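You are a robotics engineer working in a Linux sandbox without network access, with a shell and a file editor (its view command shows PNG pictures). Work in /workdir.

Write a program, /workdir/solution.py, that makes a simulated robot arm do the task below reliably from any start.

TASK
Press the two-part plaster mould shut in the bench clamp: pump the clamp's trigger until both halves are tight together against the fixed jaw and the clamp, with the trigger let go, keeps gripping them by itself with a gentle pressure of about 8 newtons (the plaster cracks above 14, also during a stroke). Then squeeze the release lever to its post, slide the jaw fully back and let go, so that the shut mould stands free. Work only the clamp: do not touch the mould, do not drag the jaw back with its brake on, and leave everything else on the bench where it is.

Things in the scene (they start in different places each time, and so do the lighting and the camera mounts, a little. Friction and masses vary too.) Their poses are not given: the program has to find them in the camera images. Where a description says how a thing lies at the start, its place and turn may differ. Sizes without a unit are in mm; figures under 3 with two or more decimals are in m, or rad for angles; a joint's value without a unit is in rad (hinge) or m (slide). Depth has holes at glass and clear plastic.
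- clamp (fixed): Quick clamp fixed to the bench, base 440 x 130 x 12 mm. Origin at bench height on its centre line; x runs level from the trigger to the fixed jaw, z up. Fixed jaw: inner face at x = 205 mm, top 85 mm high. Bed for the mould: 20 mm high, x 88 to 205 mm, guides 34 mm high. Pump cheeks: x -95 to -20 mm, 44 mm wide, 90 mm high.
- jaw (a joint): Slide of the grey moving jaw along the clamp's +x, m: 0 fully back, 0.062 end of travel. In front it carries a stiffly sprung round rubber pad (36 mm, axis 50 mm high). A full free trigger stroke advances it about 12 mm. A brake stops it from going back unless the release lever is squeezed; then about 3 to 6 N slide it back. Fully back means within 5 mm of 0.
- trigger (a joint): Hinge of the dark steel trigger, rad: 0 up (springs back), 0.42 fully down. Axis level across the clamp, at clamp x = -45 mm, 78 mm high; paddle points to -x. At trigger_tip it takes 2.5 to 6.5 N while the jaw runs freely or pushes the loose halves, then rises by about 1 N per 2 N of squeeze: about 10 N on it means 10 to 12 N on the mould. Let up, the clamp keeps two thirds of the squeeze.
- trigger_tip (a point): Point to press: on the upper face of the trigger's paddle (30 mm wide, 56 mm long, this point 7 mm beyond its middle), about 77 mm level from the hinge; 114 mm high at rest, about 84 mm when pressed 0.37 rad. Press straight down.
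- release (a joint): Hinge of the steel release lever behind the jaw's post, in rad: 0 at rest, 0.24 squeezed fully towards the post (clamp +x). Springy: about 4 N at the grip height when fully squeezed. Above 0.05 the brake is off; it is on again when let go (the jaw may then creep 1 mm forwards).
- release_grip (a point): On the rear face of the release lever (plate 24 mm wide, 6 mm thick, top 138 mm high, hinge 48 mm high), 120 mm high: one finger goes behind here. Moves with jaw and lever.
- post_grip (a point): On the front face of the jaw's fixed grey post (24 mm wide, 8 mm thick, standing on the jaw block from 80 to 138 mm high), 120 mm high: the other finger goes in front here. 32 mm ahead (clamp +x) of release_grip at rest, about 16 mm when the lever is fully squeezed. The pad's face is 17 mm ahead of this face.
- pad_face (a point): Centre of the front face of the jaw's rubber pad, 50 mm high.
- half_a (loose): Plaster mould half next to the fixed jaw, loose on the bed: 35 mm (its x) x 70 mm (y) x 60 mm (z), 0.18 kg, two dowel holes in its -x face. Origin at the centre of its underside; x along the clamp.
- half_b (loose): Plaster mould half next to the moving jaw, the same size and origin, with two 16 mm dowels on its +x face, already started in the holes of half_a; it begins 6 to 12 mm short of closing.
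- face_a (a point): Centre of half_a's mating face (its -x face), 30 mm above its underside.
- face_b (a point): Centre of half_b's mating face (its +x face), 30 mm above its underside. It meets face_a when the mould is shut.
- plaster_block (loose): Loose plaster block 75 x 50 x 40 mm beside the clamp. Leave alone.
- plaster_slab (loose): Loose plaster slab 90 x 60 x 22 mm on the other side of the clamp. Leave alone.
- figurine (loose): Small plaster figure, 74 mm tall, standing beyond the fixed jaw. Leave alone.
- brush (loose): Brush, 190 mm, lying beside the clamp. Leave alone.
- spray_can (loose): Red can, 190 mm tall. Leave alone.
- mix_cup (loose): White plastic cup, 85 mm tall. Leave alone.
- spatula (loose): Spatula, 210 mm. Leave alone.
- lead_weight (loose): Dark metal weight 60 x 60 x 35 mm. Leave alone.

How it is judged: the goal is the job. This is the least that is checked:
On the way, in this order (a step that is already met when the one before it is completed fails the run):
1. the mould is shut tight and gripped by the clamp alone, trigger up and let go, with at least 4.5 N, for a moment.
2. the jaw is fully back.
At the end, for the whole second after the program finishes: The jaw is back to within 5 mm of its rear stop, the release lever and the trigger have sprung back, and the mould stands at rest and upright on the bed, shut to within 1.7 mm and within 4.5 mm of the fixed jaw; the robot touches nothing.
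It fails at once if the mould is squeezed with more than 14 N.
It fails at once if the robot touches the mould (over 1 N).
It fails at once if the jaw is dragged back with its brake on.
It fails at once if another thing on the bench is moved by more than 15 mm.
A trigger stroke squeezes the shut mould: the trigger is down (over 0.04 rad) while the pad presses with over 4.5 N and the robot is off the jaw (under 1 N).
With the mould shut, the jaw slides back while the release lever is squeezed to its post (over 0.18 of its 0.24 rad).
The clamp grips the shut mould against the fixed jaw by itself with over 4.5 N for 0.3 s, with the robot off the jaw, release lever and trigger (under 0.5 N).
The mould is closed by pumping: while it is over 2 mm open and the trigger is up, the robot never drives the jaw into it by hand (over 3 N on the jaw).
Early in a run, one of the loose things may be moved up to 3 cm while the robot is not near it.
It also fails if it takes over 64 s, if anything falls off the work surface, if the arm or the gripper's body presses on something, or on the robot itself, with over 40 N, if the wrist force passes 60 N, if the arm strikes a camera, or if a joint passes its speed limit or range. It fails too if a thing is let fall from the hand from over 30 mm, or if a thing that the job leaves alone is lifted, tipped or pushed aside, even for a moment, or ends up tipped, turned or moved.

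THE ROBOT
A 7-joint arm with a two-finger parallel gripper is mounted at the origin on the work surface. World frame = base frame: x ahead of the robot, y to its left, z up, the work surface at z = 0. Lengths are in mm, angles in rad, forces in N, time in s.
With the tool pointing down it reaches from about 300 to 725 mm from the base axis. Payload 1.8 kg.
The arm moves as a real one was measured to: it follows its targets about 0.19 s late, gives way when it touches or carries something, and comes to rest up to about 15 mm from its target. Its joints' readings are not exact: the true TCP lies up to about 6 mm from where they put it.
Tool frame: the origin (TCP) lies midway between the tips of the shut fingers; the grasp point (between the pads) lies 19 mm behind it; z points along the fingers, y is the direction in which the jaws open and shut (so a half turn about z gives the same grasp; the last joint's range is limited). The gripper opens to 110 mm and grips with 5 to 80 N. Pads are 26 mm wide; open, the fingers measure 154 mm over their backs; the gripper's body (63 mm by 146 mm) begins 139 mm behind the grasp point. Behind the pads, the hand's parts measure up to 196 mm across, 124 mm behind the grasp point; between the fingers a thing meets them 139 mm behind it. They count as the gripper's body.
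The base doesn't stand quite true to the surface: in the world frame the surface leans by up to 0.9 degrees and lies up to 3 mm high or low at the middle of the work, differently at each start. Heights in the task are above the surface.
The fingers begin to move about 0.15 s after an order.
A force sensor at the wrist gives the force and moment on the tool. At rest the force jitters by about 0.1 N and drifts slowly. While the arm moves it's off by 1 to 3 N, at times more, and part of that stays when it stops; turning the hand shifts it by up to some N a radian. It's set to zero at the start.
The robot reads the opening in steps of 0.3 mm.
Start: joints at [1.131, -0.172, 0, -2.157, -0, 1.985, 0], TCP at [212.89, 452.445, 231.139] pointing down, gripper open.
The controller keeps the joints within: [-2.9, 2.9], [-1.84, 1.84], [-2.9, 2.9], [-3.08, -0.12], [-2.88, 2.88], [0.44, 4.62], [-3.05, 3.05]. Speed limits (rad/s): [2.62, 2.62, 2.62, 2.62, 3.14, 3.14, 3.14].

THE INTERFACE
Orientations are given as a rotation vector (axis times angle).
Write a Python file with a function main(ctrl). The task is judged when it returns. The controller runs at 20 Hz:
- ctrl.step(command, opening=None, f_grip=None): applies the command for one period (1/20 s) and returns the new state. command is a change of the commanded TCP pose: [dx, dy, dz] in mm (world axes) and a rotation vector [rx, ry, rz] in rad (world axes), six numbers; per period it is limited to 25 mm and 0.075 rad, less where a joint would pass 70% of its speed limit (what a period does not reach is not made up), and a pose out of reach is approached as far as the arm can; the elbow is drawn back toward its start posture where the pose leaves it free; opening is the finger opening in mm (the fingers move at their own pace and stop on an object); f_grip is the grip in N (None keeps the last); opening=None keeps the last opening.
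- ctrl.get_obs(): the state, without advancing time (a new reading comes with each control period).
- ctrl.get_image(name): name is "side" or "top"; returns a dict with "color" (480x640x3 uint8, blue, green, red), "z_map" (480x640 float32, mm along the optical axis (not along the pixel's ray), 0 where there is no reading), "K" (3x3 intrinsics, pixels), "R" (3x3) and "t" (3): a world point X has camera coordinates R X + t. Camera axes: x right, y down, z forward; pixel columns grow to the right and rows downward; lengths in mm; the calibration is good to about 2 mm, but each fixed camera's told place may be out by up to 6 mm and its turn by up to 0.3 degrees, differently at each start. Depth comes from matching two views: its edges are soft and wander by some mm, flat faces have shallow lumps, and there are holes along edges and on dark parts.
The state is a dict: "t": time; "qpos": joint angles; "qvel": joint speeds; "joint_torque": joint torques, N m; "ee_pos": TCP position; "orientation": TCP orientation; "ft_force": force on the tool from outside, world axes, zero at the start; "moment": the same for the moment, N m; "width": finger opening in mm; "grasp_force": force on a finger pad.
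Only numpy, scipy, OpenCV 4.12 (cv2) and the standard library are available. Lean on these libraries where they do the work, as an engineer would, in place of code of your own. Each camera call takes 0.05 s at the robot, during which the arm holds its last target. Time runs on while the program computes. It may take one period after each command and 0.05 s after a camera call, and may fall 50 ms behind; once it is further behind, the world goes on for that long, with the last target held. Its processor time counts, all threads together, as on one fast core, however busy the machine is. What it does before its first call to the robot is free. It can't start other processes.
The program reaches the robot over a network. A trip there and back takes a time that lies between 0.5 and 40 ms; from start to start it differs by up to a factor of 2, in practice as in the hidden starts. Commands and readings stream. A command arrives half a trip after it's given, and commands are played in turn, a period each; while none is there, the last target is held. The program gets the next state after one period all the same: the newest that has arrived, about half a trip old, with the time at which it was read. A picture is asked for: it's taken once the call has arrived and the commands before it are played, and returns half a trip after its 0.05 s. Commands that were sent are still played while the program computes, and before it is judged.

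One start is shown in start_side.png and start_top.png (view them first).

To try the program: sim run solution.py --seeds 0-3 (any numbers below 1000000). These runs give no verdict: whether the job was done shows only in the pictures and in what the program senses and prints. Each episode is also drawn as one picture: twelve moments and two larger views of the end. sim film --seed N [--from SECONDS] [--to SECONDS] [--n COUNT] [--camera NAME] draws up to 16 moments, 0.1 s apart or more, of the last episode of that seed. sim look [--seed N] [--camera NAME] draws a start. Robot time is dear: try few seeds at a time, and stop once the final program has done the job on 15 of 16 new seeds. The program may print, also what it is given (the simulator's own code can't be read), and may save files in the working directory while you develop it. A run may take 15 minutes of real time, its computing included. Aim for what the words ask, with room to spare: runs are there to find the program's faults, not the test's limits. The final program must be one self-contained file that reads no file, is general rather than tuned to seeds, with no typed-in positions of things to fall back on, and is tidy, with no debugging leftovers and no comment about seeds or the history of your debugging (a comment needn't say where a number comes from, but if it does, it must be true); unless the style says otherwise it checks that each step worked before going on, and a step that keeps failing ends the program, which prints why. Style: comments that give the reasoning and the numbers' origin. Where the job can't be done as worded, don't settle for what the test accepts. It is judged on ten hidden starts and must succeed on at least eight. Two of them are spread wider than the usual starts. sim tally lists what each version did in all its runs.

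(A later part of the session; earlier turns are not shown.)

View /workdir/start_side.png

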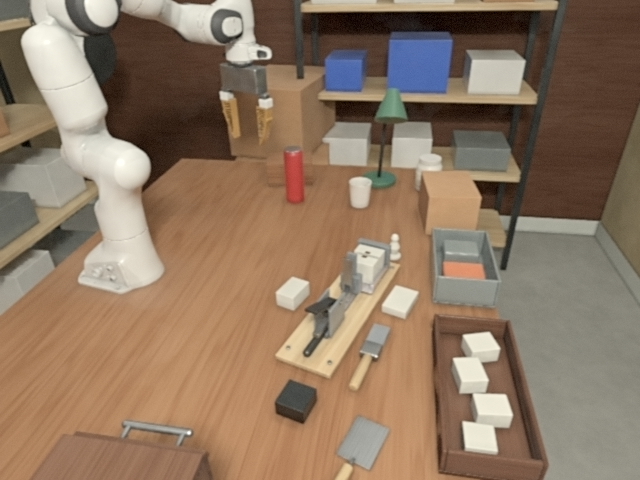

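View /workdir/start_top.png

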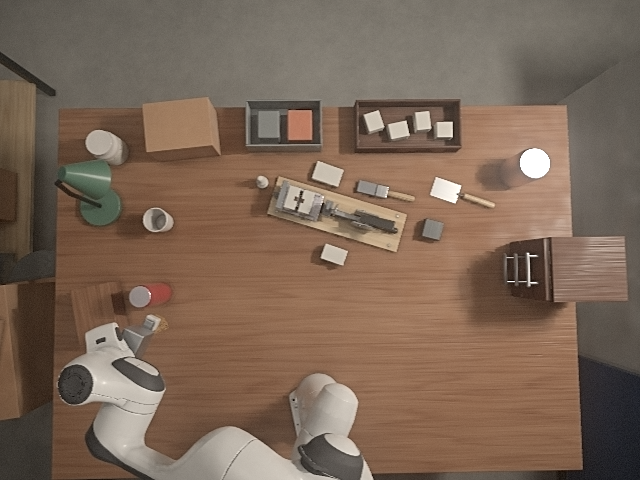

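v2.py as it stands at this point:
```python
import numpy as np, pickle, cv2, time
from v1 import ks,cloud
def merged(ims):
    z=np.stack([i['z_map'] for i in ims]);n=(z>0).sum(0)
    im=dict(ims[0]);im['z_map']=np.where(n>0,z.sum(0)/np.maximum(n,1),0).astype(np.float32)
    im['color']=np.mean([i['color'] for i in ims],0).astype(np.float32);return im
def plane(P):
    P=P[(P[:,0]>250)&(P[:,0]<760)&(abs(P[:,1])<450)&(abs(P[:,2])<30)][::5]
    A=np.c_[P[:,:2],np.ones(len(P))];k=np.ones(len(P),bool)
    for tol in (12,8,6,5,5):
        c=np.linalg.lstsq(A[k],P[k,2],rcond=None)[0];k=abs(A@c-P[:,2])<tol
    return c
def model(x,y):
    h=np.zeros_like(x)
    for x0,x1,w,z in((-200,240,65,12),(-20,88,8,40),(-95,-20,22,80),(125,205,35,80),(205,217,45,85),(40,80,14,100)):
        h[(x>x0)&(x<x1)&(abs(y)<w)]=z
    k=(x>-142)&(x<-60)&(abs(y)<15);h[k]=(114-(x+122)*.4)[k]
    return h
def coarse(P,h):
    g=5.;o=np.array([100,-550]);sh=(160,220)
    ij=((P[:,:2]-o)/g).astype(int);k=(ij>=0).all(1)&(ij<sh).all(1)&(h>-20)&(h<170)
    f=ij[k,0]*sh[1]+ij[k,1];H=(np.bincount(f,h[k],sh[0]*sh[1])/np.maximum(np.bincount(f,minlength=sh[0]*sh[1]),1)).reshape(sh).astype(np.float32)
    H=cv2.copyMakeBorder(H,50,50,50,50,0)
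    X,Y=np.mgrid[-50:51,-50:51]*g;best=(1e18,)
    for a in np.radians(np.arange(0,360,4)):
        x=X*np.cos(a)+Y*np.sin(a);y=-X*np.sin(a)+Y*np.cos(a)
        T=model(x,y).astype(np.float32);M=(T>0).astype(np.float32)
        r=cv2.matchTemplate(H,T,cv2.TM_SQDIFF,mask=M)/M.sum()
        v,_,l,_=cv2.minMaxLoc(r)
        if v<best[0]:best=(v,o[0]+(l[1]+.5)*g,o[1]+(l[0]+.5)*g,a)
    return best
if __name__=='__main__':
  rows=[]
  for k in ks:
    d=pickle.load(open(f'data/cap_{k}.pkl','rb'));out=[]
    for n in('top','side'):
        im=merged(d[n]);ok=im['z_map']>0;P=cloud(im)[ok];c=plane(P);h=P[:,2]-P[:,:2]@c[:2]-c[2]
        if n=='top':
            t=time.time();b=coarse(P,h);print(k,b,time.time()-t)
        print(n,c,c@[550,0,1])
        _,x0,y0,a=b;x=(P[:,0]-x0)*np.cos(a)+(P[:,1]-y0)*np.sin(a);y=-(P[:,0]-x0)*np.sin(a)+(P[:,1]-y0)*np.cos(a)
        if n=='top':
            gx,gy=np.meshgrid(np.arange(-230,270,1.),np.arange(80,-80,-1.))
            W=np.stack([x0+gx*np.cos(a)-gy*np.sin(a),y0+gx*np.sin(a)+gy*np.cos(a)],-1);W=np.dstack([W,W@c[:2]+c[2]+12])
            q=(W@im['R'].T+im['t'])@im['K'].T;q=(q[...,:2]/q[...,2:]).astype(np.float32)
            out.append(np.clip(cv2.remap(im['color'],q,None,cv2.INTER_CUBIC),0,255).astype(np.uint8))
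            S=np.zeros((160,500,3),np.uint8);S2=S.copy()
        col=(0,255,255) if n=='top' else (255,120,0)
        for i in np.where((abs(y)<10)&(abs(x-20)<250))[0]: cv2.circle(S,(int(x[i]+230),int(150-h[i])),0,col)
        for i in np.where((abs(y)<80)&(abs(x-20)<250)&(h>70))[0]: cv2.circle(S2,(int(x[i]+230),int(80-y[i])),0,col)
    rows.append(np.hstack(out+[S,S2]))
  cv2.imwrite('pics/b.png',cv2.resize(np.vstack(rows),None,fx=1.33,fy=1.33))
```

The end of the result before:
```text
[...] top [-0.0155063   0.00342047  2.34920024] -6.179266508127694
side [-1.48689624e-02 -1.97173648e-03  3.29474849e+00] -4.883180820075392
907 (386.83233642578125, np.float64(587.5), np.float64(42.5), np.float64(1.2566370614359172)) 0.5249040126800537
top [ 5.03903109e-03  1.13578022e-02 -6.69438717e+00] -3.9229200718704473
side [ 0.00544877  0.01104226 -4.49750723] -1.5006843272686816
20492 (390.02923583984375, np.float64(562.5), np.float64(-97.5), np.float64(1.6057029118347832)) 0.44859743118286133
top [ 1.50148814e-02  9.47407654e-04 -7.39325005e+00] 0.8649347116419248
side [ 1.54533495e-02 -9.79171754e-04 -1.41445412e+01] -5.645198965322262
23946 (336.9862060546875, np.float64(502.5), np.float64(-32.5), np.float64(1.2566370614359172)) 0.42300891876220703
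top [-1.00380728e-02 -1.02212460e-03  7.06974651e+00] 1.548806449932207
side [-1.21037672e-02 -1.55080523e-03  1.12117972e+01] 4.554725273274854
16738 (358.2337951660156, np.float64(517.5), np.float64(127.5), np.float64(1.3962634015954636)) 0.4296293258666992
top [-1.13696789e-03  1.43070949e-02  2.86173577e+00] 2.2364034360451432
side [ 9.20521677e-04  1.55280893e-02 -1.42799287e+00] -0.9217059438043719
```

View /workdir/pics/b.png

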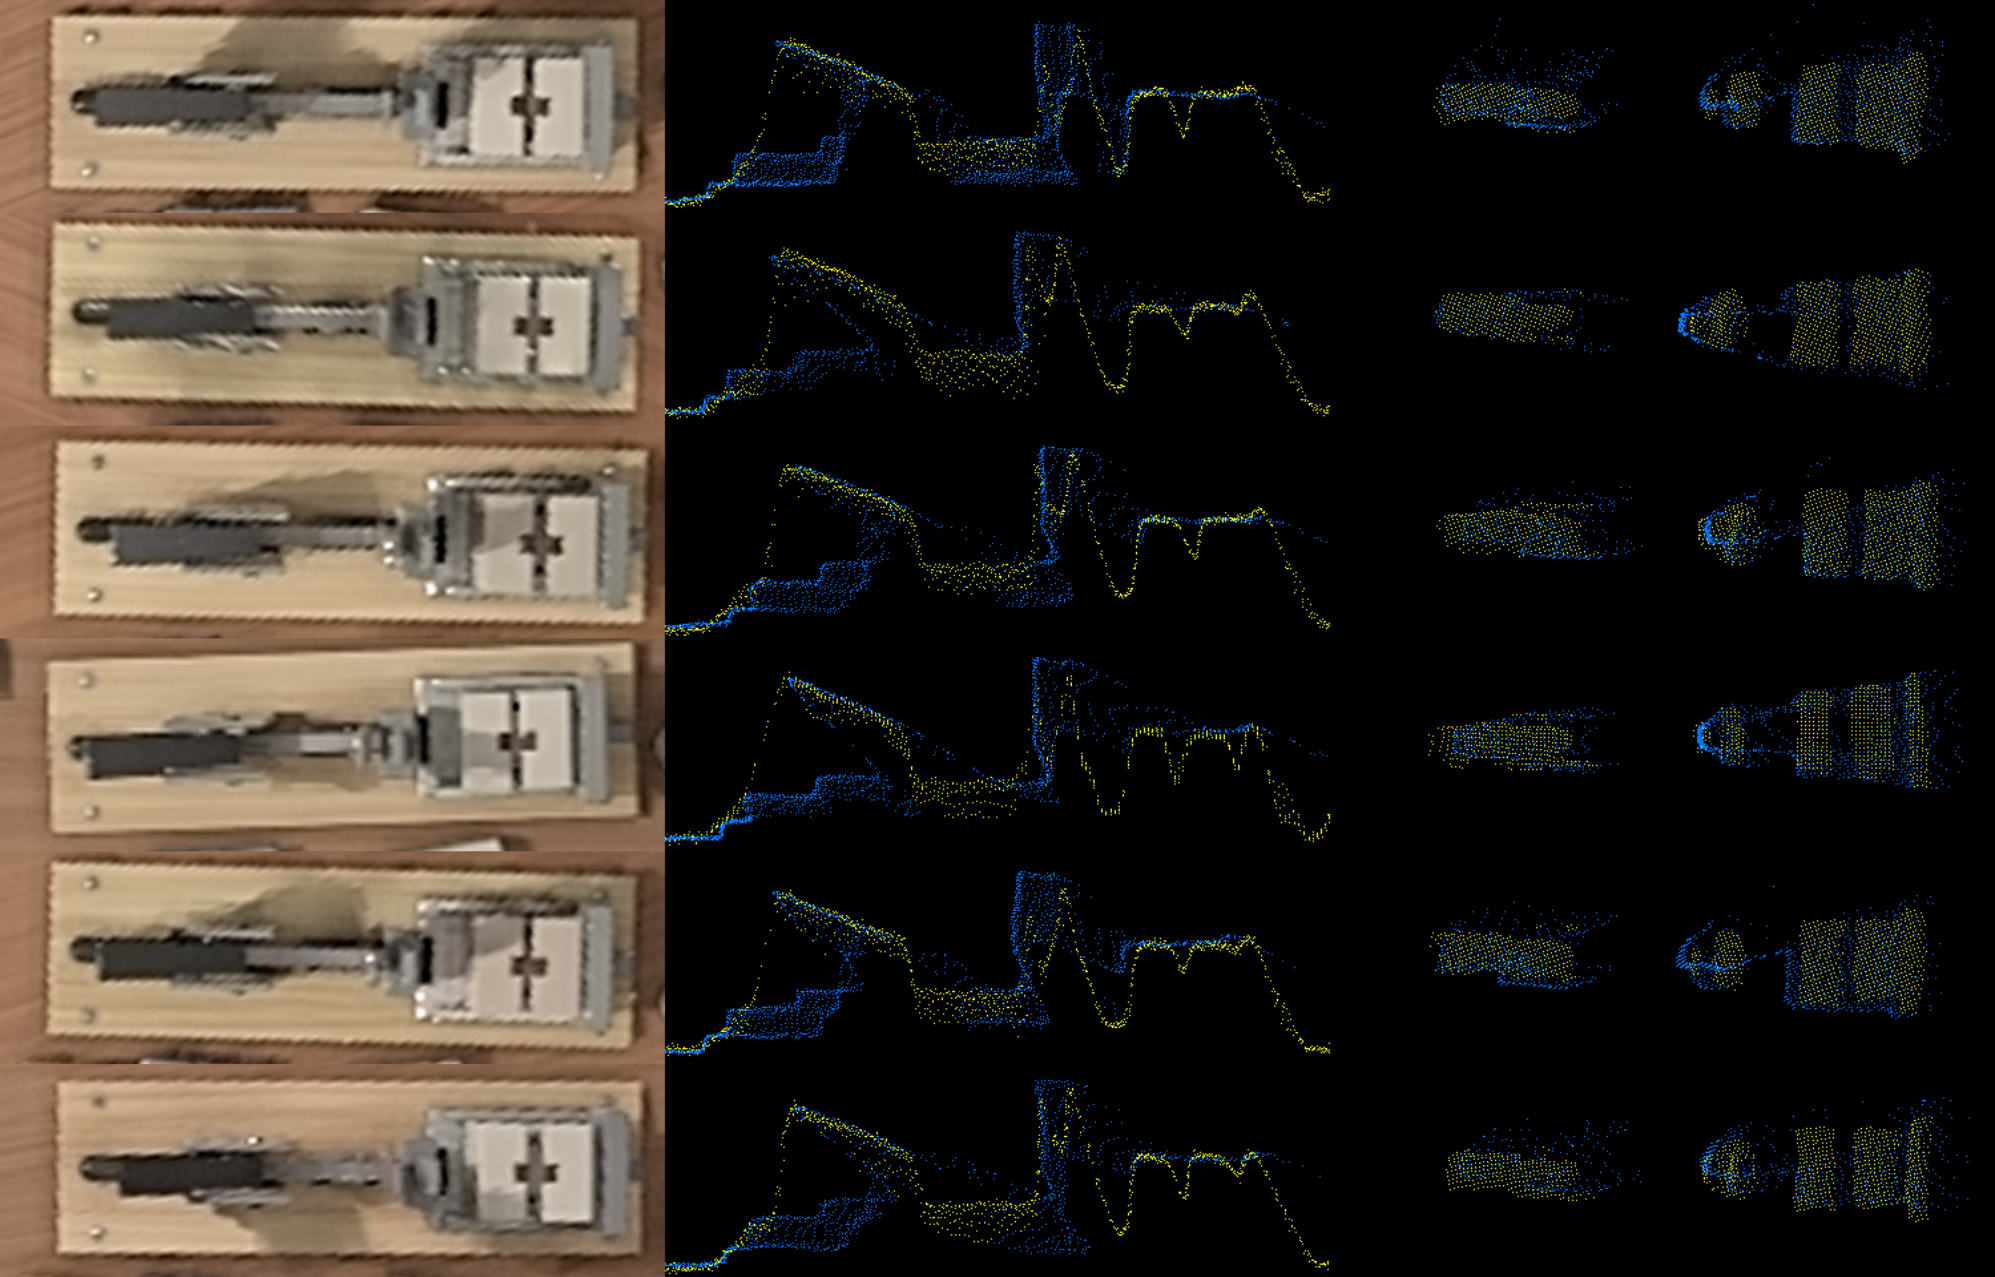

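```bash
cd /workdir; cat > ex1.py <<'E'
import numpy as np, pickle, cv2, sys
sys.path.insert(0,'/workdir')
from scipy.spatial.transform import Rotation as Rot
E
sed -n '/^def cloud/,/^if __name/p' v1.py | head -n -1 >> ex1.py
sed -n '/^def merged/,/^if __name/p' v2.py | head -n -1 >> ex1.py
cat >> ex1.py <<'E'
def main(ctrl):
    D={'log':[],'ims':{}}
    def snap(tag): D['ims'][tag]={n:[ctrl.get_image(n) for _ in range(2)] for n in('top','side')};D['ims'][tag]['obs']=ctrl.get_obs()
    snap('start')
    im=merged(D['ims']['start']['top']);P=cloud(im)[im['z_map']>0];c=plane(P);h=P[:,2]-P[:,:2]@c[:2]-c[2]
    _,x0,y0,a=coarse(P,h);D['pose']=(x0,y0,a)
    Rc=Rot.from_euler('z',a).as_matrix();O=np.array([x0,y0,0])
    S={'o':ctrl.get_obs()};S['c']=S['o']['ee_pos'].copy()
    def step(d,r=(0,0,0),op=None,tag=''):
        S['o']=ctrl.step(np.r_[d,r],op,20);S['c']=S['c']+d;D['log'].append(dict(S['o'],c=S['c'].copy(),tag=tag));return S['o']
    def move(p,T,r=np.zeros(3),op=None,tag='mv'):
        n=int(T*20);d=p-S['c'];s=np.linspace(0,1,n+1);s=s*s*(3-2*s)
        for w in np.diff(s):step(d*w,r*w,op,tag)
    def hold(T,tag='hold'):
        for _ in range(int(T*20)):step(np.zeros(3),tag=tag)
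    Rt=Rot.from_euler('z',a-np.pi/2)*Rot.from_euler('x',np.pi)
    r=(Rt*Rot.from_rotvec(S['o']['orientation']).inv()).as_rotvec()
    W=lambda x,y,z:O+Rc@[x,y,z]
    move(W(-118,0,235),2.5,r,0);move(W(-118,0,135),1.2);hold(1)
    print('err',S['o']['ee_pos']-S['c'],(Rt*Rot.from_rotvec(S['o']['orientation']).inv()).as_rotvec())
    for _ in range(2):
        move(S['c']+W(-118,0,135)-S['o']['ee_pos'],.4);hold(.5);print('err',S['o']['ee_pos']-W(-118,0,135))
    snap('over')
    top=S['c'].copy()
    for k in range(6):
        f0=np.mean([l['ft_force'] for l in D['log'][-5:]],0)
        while S['o']['ee_pos'][2]>70 and S['o']['ft_force'][2]-f0[2]<8.5 and S['o']['t']<58:
            step(np.array([0,0,-.7]),tag=f'dn{k}')
        z=S['o']['ee_pos'][2]
        move(S['c']+[0,0,1.],.1,tag=f'h{k}');hold(.5,f'h{k}');print(k,S['o']['t'],S['o']['ee_pos'],S['o']['ft_force']-f0)
        move(top,1.2,tag=f'up{k}');hold(.6)
        snap(f's{k}')
        if S['o']['t']>50:break
    pickle.dump(D,open('data/ex1.pkl','wb'))
E
sim run ex1.py --seeds 0; ls pics
cat > plot.py <<'E'
import numpy as np,cv2
COL=[(200,0,0),(0,140,0),(0,0,220),(0,150,200),(180,0,180),(150,150,0),(0,0,0),(120,120,120)]
def panel(series,title='',w=1800,h=300,xl=None,yl=None):
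    im=np.full((h,w,3),255,np.uint8)
    xs=np.concatenate([s[0] for s in series]);ys=np.concatenate([s[1] for s in series])
    xl=xl or (xs.min(),xs.max());yl=yl or (ys.min()-1e-6,ys.max()+1e-6)
    X=lambda x:(50+(np.asarray(x)-xl[0])/(xl[1]-xl[0])*(w-60));Y=lambda y:(h-20-(np.asarray(y)-yl[0])/(yl[1]-yl[0])*(h-30))
    def ticks(a,b,n):
        s=10**np.floor(np.log10((b-a)/n));s*=[m for m in(1,2,5,10) if (b-a)/(s*m)<=n][0];return np.arange(np.ceil(a/s)*s,b,s)
    for t in ticks(*xl,w//60):cv2.line(im,(int(X(t)),0),(int(X(t)),h-20),(225,)*3);cv2.putText(im,f'{t:.4g}',(int(X(t))-10,h-5),0,.4,(0,0,0))
    for t in ticks(*yl,h//22):cv2.line(im,(50,int(Y(t))),(w,int(Y(t))),(225,)*3);cv2.putText(im,f'{round(t,6):.4g}',(2,int(Y(t))+4),0,.4,(0,0,0))
    for i,s in enumerate(series):
        p=np.c_[X(s[0]),Y(s[1])].astype(np.int32);cv2.polylines(im,[p],False,COL[i%8],1,cv2.LINE_AA)
    cv2.putText(im,title,(60,15),0,.5,(0,0,0));return im
E
cat > p1.py <<'E'
import pickle,numpy as np,cv2
from plot import panel
from scipy.spatial.transform import Rotation as Rot
D=pickle.load(open('data/ex1.pkl','rb'));L=D['log'];g=lambda k:np.array([l[k] for l in L])
x0,y0,a=D['pose'];Rc=Rot.from_euler('z',a).as_matrix()
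t=g('t');p=(g('ee_pos')-[x0,y0,0])@Rc;c=(g('c')-[x0,y0,0])@Rc;f=g('ft_force')@Rc;tag=g('tag')
cv2.imwrite('pics/c.png',np.vstack([panel([(t,f[:,i]) for i in range(3)],'F xyz'),panel([(t,p[:,2]),(t,c[:,2])],'z',yl=(50,150)),panel([(t,(p-c)[:,i]) for i in range(3)],'p-c',yl=(-20,25)),
panel([(p[k,2],f[k,2]) for k in [np.isin(tag,[f'dn{i}',f'h{i}',f'up{i}']) for i in range(6)] if k.any()],'Fz vs z',h=450)]))
E
python3 p1.py
```

View /workdir/pics/c.png

```text
seed 0: stopped at 46.24 s: the program stopped with an error, or used up its computing time (46.24 s, 0.47 s of it while the program computed)
  peaks (forces smoothed over 0.04 s; joint_speed as a share of its limit): {'wrist_N': 12.0, 'joint_speed': 0.28}
  printed:
    Traceback (most recent call last):
      File "/workdir/ex1.py", line 70, in main
        pickle.dump(D,open('data/ex1.pkl','wb'))
        ~~~~~~~~~~~^^^^^^^^^^^^^^^^^^^^^^^^^^^^^
    OSError: [Errno 27] File too large
    err [-2.21843328 -2.68545818  4.12594689] [ 0.01194542 -0.01136967  0.00290573]
    err [-0.21770696  0.0675165  -0.34134593]
    err [-0.17898712 -0.0173935   0.20541939]
    0 12.8417 [ 402.69015657 -162.04524944   82.27828735] [-3.97793072 -0.86422516 11.40083825]
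    1 20.2583 [ 402.81038627 -161.71277552   82.41617152] [-3.63649442 -1.55150371  9.82161873]
    2 26.225 [ 404.2907905  -158.30599752  103.34880283] [-3.20647332 -0.41721624  9.80091702]
    3 32.1333 [ 404.42395776 -158.2307594   103.62392279] [-2.66125072 -0.55400097  9.23337727]
    4 38.1 [ 404.49088483 -158.23025909  103.43215309] [-3.02832042 -0.9886133   9.90057997]
    5 44.1167 [ 404.57400011 -158.22368937  103.20859994] [-3.45650166 -0.89659665  9.70976161]
seed 0 drawn, picture: /workdir/pics/film_7_0.png
1 run
a_side.png
a_top.png
b.png
film_7_0.png
Traceback (most recent call last):
  File "/workdir/p1.py", line 4, in <module>
    D=pickle.load(open('data/ex1.pkl','rb'));L=D['log'];g=lambda k:np.array([l[k] for l in L])
_pickle.UnpicklingError: pickle data was truncated
```

```text
The path /workdir/pics/c.png does not exist. Please provide a valid path.
```

View /workdir/pics/film_7_0.png

```bash
cd /workdir; ls -la data; cat > rec.py <<'E'
import pickle,io
class U(pickle._Unpickler): pass
u=U(open('data/ex1.pkl','rb'))
try:u.load()
except Exception as e:print(repr(e))
D={}
objs=[v for v in u.memo.values()]
L=[v for v in objs if isinstance(v,list) and len(v)>300][0];print(len(L))
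ims=[v for v in objs if isinstance(v,dict) and 'top' in v and 'obs' in v];print(len(ims))
import numpy as np
pickle.dump({'log':L,'ims':ims,'pose':(447.5,-47.5,1.18682)},open('data/ex1r.pkl','wb'))
E
python3 rec.py; sed -i 's/ex1.pkl/ex1r.pkl/' p1.py; python3 p1.py
```

View /workdir/pics/c.png

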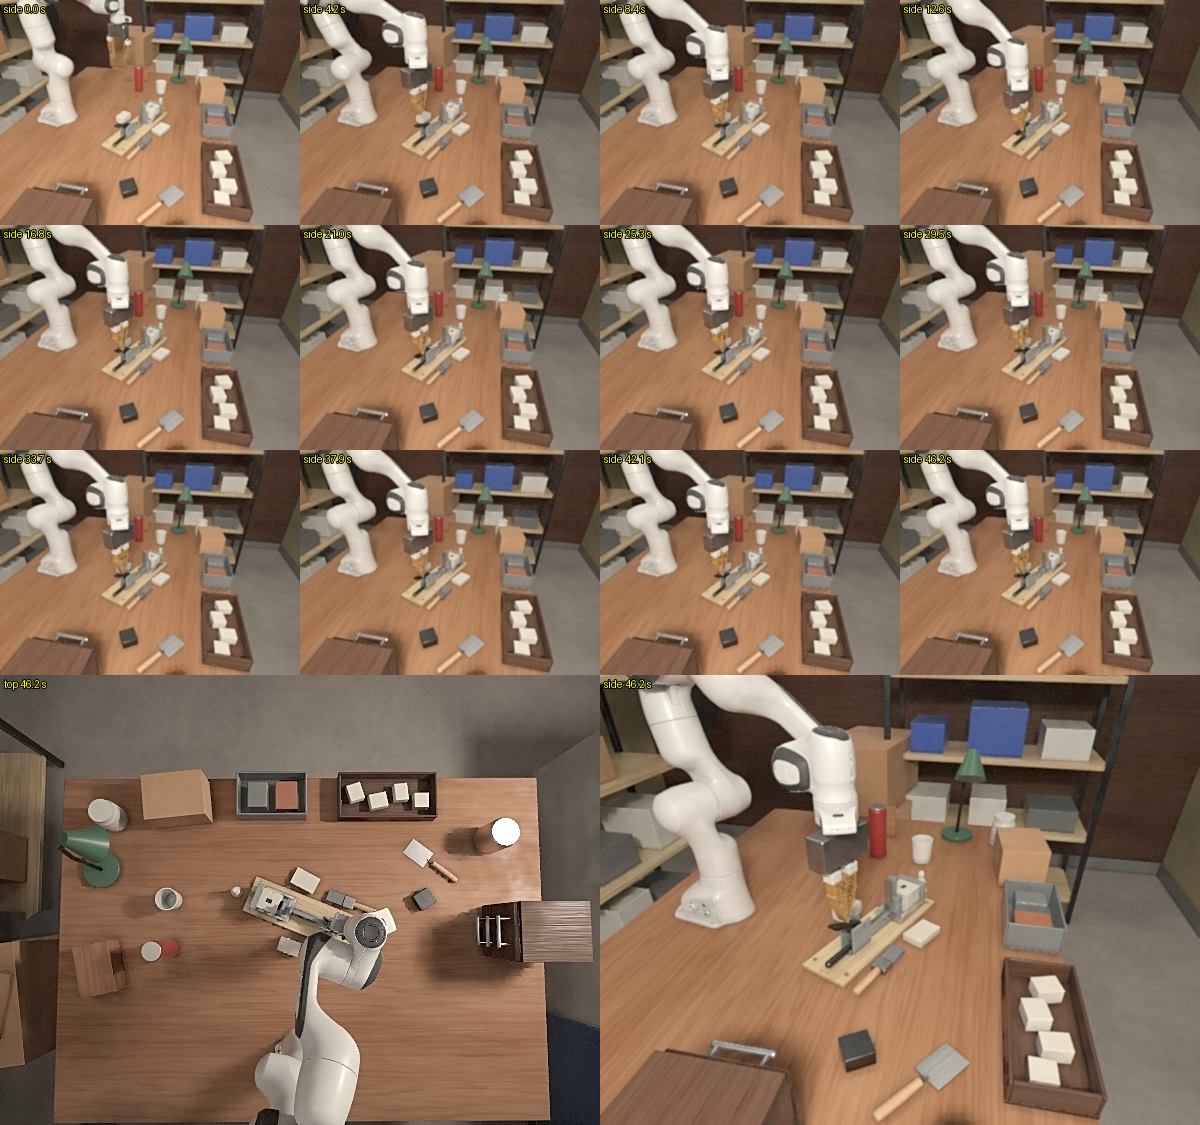

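```text
total 141168
drwxr-xr-x 2 agent agent     4096 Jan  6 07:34 .
drwxr-xr-x 4 agent agent     4096 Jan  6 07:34 ..
-rw-r--r-- 1 agent agent 12905458 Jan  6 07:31 cap_10442.pkl
-rw-r--r-- 1 agent agent 12905458 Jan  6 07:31 cap_16738.pkl
-rw-r--r-- 1 agent agent 12905458 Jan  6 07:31 cap_20492.pkl
-rw-r--r-- 1 agent agent 12905458 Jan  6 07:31 cap_23946.pkl
-rw-r--r-- 1 agent agent 12905458 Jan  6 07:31 cap_30625.pkl
-rw-r--r-- 1 agent agent 12905458 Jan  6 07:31 cap_907.pkl
-rw-r--r-- 1 agent agent 67108864 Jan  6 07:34 ex1.pkl
EOFError()
865
7
```

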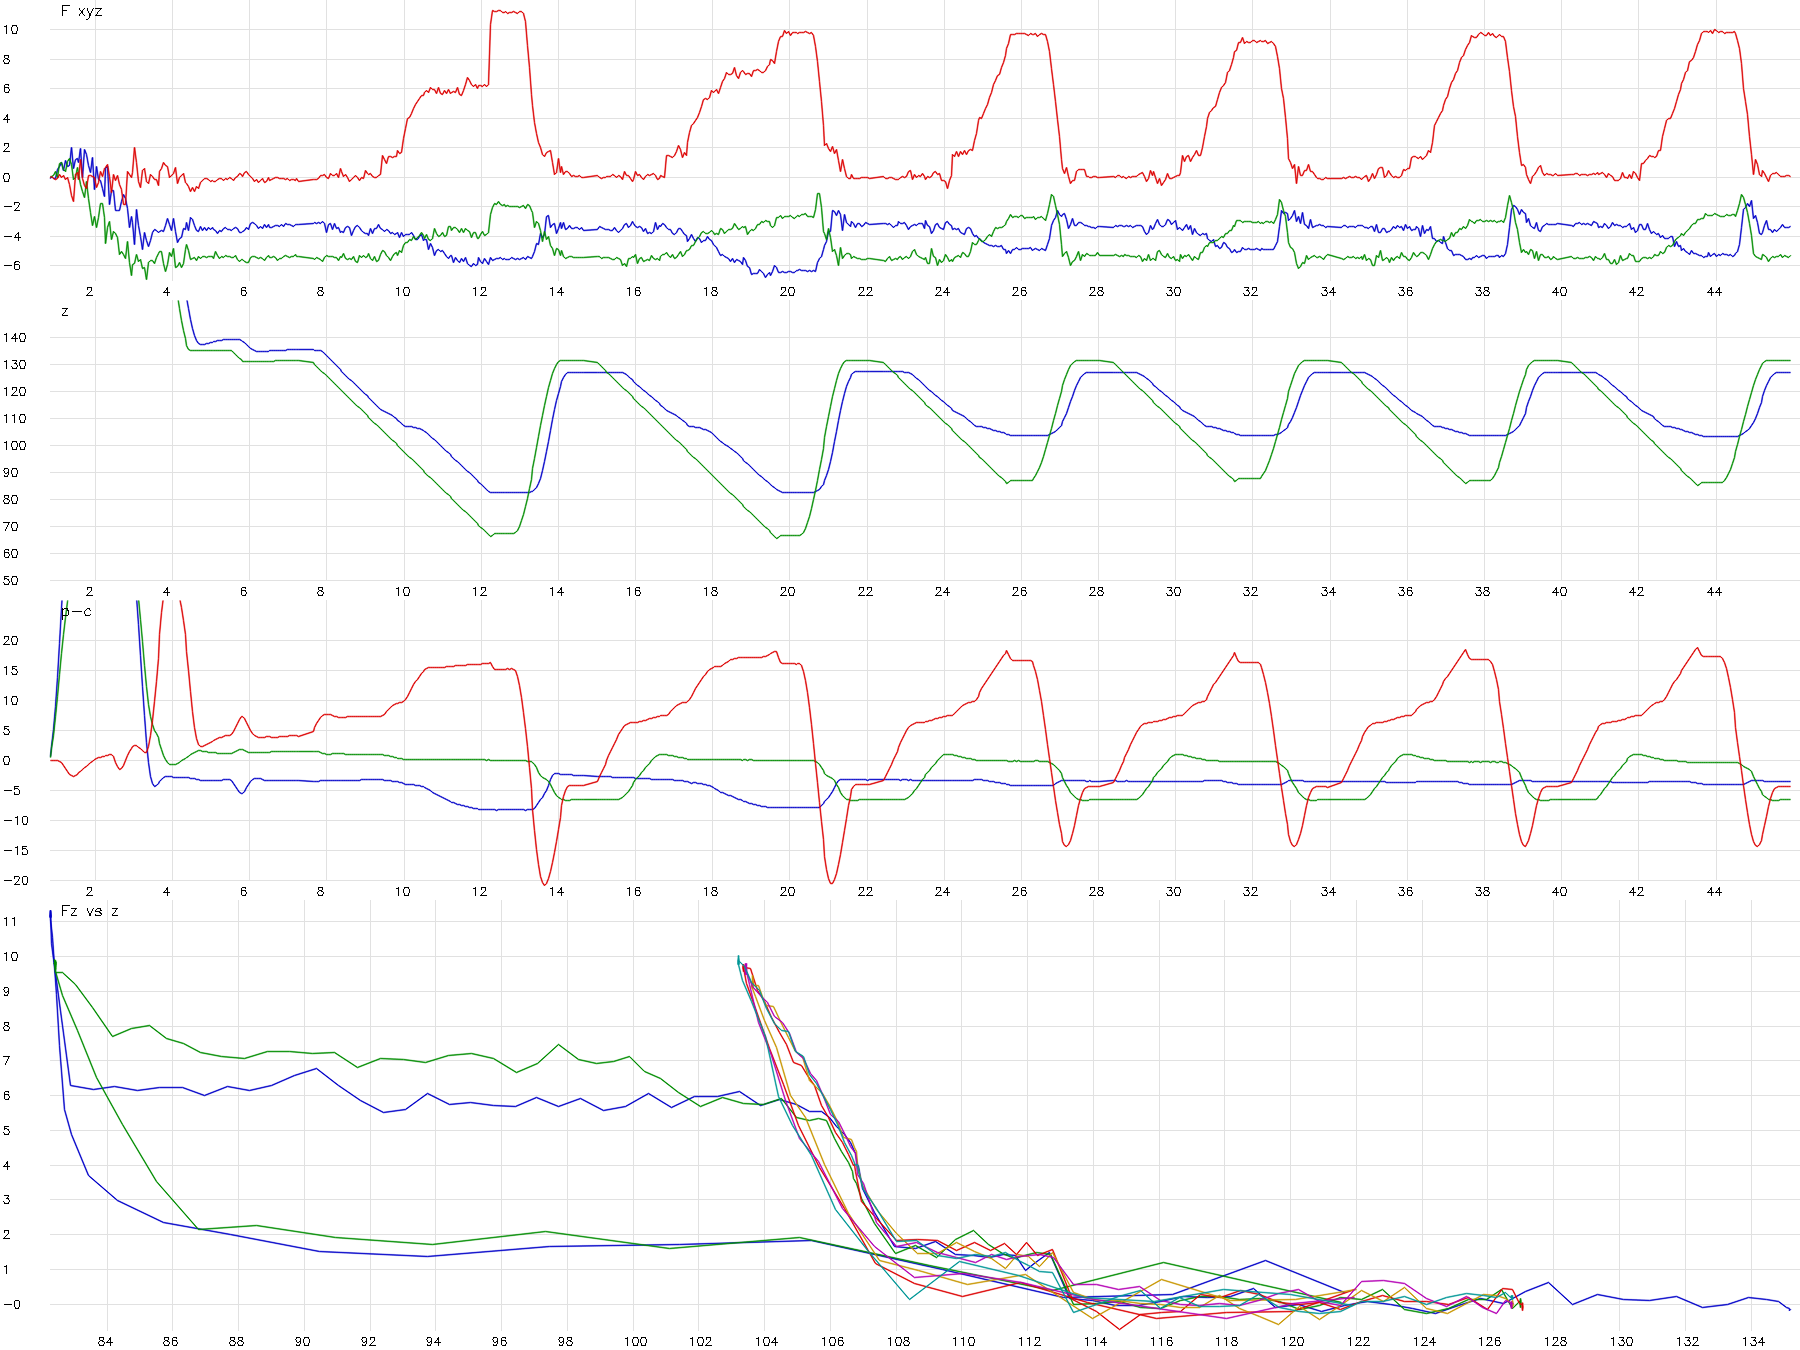

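```bash
cd /workdir; rm data/ex1.pkl; cat > v3.py <<'E'
import numpy as np, pickle, cv2
from v2 import *
D=pickle.load(open('data/ex1r.pkl','rb'));x0,y0,a=D['pose'];rows=[]
for d in D['ims'][:5]:
    S=np.zeros((660,1500,3),np.uint8)
    for n in('top','side'):
        im=merged(d[n]);ok=im['z_map']>0;P=cloud(im)[ok];c=plane(P);h=P[:,2]-P[:,:2]@c[:2]-c[2]
        x=(P[:,0]-x0)*np.cos(a)+(P[:,1]-y0)*np.sin(a);y=-(P[:,0]-x0)*np.sin(a)+(P[:,1]-y0)*np.cos(a)
        col=(0,255,255) if n=='top' else (255,160,0)
        for i in np.where((abs(y)<12)&(abs(x-20)<250))[0]: cv2.circle(S,(int(3*(x[i]+230)),int(3*(200-h[i]))),1,col,-1)
    for gx in range(-220,260,20):cv2.line(S,(3*(gx+230),0),(3*(gx+230),660),(60,60,60));cv2.putText(S,str(gx),(3*(gx+230)-10,620),0,.4,(255,255,255))
    cs=cv2.resize(merged(d['side'])['color'][170:340,190:410].astype(np.uint8),(854,660),interpolation=cv2.INTER_CUBIC)
    rows.append(np.hstack([S,cs]))
cv2.imwrite('pics/b.png',cv2.resize(np.vstack(rows[1:]),None,fx=.8,fy=.8,interpolation=cv2.INTER_AREA))
E
python3 v3.py
```

View /workdir/pics/b.png

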